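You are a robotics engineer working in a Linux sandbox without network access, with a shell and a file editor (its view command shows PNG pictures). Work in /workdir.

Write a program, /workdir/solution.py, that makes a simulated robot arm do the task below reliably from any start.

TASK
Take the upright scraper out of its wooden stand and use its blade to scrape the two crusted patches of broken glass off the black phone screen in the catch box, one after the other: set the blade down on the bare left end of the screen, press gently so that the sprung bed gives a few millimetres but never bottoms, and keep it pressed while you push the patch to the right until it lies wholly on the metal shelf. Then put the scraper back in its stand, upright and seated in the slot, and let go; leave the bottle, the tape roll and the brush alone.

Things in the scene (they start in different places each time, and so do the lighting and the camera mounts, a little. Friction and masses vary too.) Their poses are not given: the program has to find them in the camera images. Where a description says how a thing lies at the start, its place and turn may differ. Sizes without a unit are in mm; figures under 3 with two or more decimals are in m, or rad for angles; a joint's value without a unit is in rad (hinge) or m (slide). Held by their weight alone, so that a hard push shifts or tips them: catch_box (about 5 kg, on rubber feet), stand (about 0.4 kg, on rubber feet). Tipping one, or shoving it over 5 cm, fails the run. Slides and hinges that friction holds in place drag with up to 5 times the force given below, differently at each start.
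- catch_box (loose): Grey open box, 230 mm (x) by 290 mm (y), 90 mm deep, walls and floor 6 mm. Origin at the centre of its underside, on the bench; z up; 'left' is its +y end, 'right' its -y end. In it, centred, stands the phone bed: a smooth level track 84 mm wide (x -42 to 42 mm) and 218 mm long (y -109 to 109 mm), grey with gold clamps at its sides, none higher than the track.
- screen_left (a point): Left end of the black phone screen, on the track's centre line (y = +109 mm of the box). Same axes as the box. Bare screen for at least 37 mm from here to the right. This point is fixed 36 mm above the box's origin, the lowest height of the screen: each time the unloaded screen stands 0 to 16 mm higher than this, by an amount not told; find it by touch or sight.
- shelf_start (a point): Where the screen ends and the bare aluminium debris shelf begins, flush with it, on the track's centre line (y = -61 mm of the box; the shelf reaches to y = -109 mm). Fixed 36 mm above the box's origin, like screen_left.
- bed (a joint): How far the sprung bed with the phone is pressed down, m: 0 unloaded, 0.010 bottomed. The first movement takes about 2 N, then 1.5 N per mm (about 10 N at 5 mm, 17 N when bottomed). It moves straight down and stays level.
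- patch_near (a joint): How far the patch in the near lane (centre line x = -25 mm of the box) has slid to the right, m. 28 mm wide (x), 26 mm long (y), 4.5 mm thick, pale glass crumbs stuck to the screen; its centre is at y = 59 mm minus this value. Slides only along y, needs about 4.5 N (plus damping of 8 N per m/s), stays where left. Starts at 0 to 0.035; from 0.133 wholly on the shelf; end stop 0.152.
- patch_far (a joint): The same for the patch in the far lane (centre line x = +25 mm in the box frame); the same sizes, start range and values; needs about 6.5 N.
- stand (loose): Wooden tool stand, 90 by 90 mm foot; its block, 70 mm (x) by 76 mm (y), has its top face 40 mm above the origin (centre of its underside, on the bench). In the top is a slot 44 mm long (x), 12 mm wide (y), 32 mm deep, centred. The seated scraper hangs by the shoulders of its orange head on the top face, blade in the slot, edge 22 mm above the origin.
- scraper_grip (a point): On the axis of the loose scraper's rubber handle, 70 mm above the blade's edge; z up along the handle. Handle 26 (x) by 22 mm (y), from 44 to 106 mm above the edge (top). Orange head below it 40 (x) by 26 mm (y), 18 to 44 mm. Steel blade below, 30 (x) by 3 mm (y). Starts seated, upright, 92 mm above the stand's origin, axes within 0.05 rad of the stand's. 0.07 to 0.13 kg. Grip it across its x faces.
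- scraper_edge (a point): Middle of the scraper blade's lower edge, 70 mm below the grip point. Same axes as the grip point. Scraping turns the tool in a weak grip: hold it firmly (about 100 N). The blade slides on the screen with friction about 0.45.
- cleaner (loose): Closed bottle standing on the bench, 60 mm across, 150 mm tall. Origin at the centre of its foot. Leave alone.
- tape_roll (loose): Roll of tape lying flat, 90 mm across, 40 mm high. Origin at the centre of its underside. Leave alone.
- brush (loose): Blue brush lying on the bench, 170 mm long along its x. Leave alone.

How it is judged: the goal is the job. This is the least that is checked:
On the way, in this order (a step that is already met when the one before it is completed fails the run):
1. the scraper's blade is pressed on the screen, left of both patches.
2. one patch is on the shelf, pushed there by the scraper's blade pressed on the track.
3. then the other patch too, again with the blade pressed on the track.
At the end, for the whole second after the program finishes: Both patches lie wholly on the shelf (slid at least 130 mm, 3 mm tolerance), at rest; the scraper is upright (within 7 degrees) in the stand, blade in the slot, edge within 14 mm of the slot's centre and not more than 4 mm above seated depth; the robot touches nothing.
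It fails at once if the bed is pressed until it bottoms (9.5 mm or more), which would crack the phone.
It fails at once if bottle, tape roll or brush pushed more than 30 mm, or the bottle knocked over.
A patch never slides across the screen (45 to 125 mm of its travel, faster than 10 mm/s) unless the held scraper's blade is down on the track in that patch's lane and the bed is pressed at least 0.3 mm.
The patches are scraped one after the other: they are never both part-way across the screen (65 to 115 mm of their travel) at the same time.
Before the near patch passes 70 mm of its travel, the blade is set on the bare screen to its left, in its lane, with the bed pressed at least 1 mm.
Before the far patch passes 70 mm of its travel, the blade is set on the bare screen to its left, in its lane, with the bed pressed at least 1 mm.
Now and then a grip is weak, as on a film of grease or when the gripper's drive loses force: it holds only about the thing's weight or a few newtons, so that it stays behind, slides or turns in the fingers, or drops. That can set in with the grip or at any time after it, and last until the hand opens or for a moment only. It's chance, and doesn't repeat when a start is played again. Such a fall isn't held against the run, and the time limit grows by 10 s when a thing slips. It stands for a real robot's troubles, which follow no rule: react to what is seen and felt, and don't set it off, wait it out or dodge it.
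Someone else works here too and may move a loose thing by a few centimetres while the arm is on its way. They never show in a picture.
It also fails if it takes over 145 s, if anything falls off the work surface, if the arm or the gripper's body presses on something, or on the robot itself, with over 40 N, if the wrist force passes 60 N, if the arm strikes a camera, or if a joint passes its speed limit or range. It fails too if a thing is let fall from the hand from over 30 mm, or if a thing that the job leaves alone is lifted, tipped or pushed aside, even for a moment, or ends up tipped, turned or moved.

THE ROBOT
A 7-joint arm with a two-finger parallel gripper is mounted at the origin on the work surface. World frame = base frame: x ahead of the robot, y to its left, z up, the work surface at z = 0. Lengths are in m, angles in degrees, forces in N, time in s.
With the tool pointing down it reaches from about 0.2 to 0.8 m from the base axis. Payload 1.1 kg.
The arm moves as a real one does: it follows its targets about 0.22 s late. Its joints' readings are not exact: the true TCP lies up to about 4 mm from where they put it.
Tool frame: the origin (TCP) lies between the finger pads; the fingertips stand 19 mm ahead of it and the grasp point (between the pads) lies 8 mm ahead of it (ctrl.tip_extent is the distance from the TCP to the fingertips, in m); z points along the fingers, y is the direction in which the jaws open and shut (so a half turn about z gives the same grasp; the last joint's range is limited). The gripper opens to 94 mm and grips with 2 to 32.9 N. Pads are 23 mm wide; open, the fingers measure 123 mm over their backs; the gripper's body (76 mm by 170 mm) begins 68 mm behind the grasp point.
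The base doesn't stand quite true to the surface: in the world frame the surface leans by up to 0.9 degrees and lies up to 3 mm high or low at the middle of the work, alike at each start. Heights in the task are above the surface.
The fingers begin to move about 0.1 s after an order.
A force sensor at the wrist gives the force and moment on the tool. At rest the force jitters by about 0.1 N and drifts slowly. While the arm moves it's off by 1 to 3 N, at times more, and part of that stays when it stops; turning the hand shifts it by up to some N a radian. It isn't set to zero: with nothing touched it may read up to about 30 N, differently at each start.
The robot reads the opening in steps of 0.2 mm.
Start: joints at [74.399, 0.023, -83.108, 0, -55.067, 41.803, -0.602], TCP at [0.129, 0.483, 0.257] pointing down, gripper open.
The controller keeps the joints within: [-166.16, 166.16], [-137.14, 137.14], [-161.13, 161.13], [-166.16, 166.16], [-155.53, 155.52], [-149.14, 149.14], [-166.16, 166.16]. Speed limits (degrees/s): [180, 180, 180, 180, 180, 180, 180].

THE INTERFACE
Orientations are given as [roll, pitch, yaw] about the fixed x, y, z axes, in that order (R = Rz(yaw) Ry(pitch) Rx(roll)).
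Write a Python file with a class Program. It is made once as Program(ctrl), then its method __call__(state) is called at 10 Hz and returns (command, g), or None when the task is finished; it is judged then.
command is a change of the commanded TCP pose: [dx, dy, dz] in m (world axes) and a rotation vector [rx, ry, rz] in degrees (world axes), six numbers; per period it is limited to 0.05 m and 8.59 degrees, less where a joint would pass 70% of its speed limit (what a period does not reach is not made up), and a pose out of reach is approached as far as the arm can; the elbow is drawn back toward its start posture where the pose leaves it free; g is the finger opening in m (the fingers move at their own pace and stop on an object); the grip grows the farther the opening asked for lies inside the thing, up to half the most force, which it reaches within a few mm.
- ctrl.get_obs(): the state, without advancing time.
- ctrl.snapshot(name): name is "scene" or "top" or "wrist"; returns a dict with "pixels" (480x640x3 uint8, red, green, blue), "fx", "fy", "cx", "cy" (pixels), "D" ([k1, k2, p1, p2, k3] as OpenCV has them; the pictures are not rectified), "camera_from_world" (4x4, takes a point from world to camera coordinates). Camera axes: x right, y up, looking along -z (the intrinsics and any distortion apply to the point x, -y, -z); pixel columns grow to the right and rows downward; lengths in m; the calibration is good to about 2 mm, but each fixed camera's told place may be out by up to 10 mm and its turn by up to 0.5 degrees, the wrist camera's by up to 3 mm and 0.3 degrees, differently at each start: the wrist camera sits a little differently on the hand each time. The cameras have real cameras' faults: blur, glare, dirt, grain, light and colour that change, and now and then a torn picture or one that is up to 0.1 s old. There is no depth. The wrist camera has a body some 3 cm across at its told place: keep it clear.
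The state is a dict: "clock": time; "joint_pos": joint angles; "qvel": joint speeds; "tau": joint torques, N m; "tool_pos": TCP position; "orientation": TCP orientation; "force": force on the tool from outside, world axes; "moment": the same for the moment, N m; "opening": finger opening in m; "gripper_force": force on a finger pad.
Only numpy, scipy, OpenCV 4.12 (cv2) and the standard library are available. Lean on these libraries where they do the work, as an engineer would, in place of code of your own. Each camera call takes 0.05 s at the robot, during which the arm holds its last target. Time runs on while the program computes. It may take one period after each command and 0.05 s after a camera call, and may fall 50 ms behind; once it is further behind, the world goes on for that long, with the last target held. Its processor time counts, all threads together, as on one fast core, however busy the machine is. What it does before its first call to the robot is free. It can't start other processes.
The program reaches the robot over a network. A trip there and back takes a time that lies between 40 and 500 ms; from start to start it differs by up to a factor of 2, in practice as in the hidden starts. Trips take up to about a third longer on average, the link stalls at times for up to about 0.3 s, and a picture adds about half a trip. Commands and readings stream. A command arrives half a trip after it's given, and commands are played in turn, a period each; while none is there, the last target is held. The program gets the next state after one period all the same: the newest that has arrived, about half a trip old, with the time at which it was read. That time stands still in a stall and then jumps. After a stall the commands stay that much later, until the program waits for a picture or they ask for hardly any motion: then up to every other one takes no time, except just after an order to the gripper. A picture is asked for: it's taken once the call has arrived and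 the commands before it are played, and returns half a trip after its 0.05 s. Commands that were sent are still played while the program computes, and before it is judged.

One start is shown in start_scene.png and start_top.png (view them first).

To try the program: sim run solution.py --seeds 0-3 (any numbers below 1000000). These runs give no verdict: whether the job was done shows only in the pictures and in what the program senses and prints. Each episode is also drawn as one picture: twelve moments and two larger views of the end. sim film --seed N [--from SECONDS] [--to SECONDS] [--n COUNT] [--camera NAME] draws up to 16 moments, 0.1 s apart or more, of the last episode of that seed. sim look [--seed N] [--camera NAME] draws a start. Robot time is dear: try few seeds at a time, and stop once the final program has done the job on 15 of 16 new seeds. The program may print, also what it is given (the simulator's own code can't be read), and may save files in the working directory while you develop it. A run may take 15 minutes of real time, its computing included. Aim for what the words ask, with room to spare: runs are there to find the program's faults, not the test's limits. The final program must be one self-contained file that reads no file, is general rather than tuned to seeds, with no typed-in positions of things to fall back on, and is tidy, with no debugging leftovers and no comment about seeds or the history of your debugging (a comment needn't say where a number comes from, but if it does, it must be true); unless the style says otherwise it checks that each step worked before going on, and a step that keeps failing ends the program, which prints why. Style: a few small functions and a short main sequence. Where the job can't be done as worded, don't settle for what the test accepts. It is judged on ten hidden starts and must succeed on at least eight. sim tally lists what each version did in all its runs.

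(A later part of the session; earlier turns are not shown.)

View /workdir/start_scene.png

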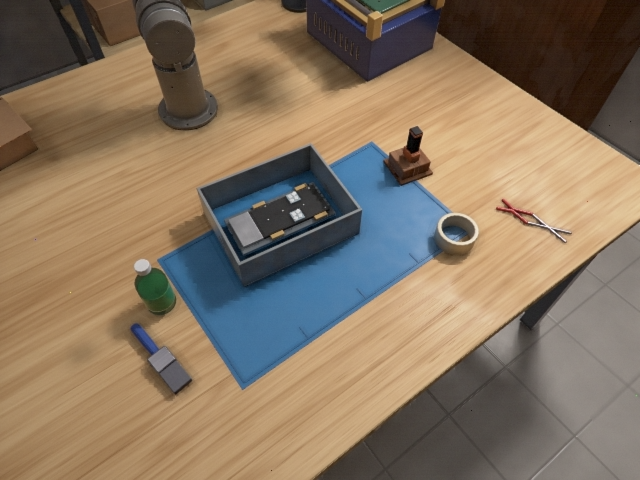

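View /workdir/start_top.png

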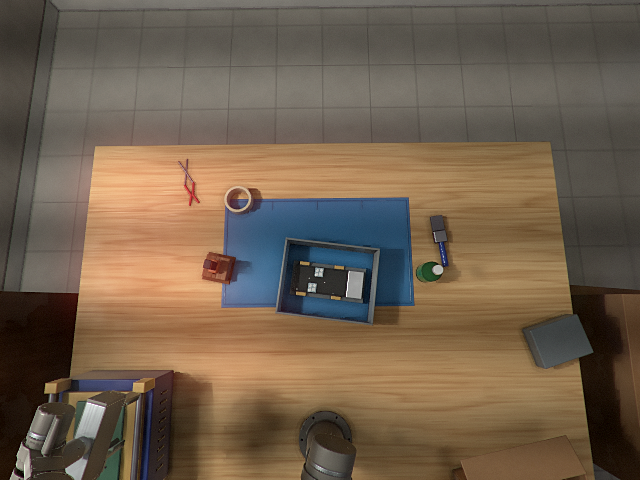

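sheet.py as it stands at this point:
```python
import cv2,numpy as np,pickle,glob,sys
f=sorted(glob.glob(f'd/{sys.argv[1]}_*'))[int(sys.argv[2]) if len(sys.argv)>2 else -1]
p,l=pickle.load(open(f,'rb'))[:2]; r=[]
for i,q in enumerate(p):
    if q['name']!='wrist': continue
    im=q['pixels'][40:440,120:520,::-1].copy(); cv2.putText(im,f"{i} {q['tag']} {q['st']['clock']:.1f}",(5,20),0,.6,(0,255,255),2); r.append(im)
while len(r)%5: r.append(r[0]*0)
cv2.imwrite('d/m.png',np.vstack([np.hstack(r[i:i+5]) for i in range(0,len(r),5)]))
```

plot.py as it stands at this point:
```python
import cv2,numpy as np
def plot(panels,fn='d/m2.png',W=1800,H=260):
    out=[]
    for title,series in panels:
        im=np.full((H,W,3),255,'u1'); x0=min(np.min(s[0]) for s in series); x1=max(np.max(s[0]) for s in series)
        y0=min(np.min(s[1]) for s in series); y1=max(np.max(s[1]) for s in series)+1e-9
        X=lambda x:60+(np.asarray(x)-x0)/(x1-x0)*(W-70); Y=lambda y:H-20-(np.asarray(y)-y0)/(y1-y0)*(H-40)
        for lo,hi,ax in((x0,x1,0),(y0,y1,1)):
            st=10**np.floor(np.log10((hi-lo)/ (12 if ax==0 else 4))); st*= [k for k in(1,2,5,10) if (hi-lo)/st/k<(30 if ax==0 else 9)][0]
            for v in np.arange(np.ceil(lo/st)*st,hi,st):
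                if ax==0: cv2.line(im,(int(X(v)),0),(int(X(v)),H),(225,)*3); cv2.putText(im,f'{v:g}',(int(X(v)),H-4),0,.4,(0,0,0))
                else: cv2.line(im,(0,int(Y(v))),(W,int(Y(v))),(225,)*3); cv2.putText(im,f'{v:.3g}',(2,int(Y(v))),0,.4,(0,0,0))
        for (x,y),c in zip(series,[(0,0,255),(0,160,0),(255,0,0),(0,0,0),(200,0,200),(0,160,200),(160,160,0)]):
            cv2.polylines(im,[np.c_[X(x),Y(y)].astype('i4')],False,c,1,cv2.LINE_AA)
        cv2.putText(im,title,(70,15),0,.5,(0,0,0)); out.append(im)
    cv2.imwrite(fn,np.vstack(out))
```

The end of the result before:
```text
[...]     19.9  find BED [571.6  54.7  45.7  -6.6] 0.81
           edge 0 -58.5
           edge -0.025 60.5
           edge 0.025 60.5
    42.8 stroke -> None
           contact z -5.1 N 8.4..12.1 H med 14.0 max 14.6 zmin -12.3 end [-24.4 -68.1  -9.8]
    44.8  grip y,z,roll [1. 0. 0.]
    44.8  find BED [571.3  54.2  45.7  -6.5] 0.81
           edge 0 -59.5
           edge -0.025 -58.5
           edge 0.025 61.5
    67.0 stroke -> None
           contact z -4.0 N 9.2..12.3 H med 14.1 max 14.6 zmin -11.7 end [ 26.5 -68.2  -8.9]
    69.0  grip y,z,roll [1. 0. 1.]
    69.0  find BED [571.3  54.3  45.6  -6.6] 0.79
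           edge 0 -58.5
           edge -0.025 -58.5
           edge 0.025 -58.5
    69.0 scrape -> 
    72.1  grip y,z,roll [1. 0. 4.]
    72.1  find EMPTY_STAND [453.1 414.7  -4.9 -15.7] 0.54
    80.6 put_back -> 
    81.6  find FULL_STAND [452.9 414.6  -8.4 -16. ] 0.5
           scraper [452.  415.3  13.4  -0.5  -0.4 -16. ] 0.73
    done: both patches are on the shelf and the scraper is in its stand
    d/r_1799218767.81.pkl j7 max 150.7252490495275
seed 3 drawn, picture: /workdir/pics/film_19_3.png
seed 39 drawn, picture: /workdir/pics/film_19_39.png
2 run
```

```bash
cd /workdir; python3 sheet.py r -1; cat > t9.py <<'E'
import pickle,glob,sys,numpy as np
from plot import *
P=[]
for a in sys.argv[1:]:
    f,*k=a.split(':'); p,l,S=pickle.load(open(glob.glob(f'd/r_*{f}*')[0],'rb'))
    for i,(t,E,F) in enumerate(S):
        if k and str(i) not in k: continue
        m=E[:,2]<3
        if m.sum()>3: P+=[(f'{f} stroke {i}: Fx Fy Fz, z, felt',[(t[m],F[m,i]) for i in range(3)]+[(t[m],E[m,2]),(t[m],E[m,2]+np.maximum(F[m,2]-2,0)/1.5)])]
plot(P,H=260)
E
python3 t9.py 8927.76 8767.81
```

View /workdir/d/m.png

View /workdir/d/m2.png

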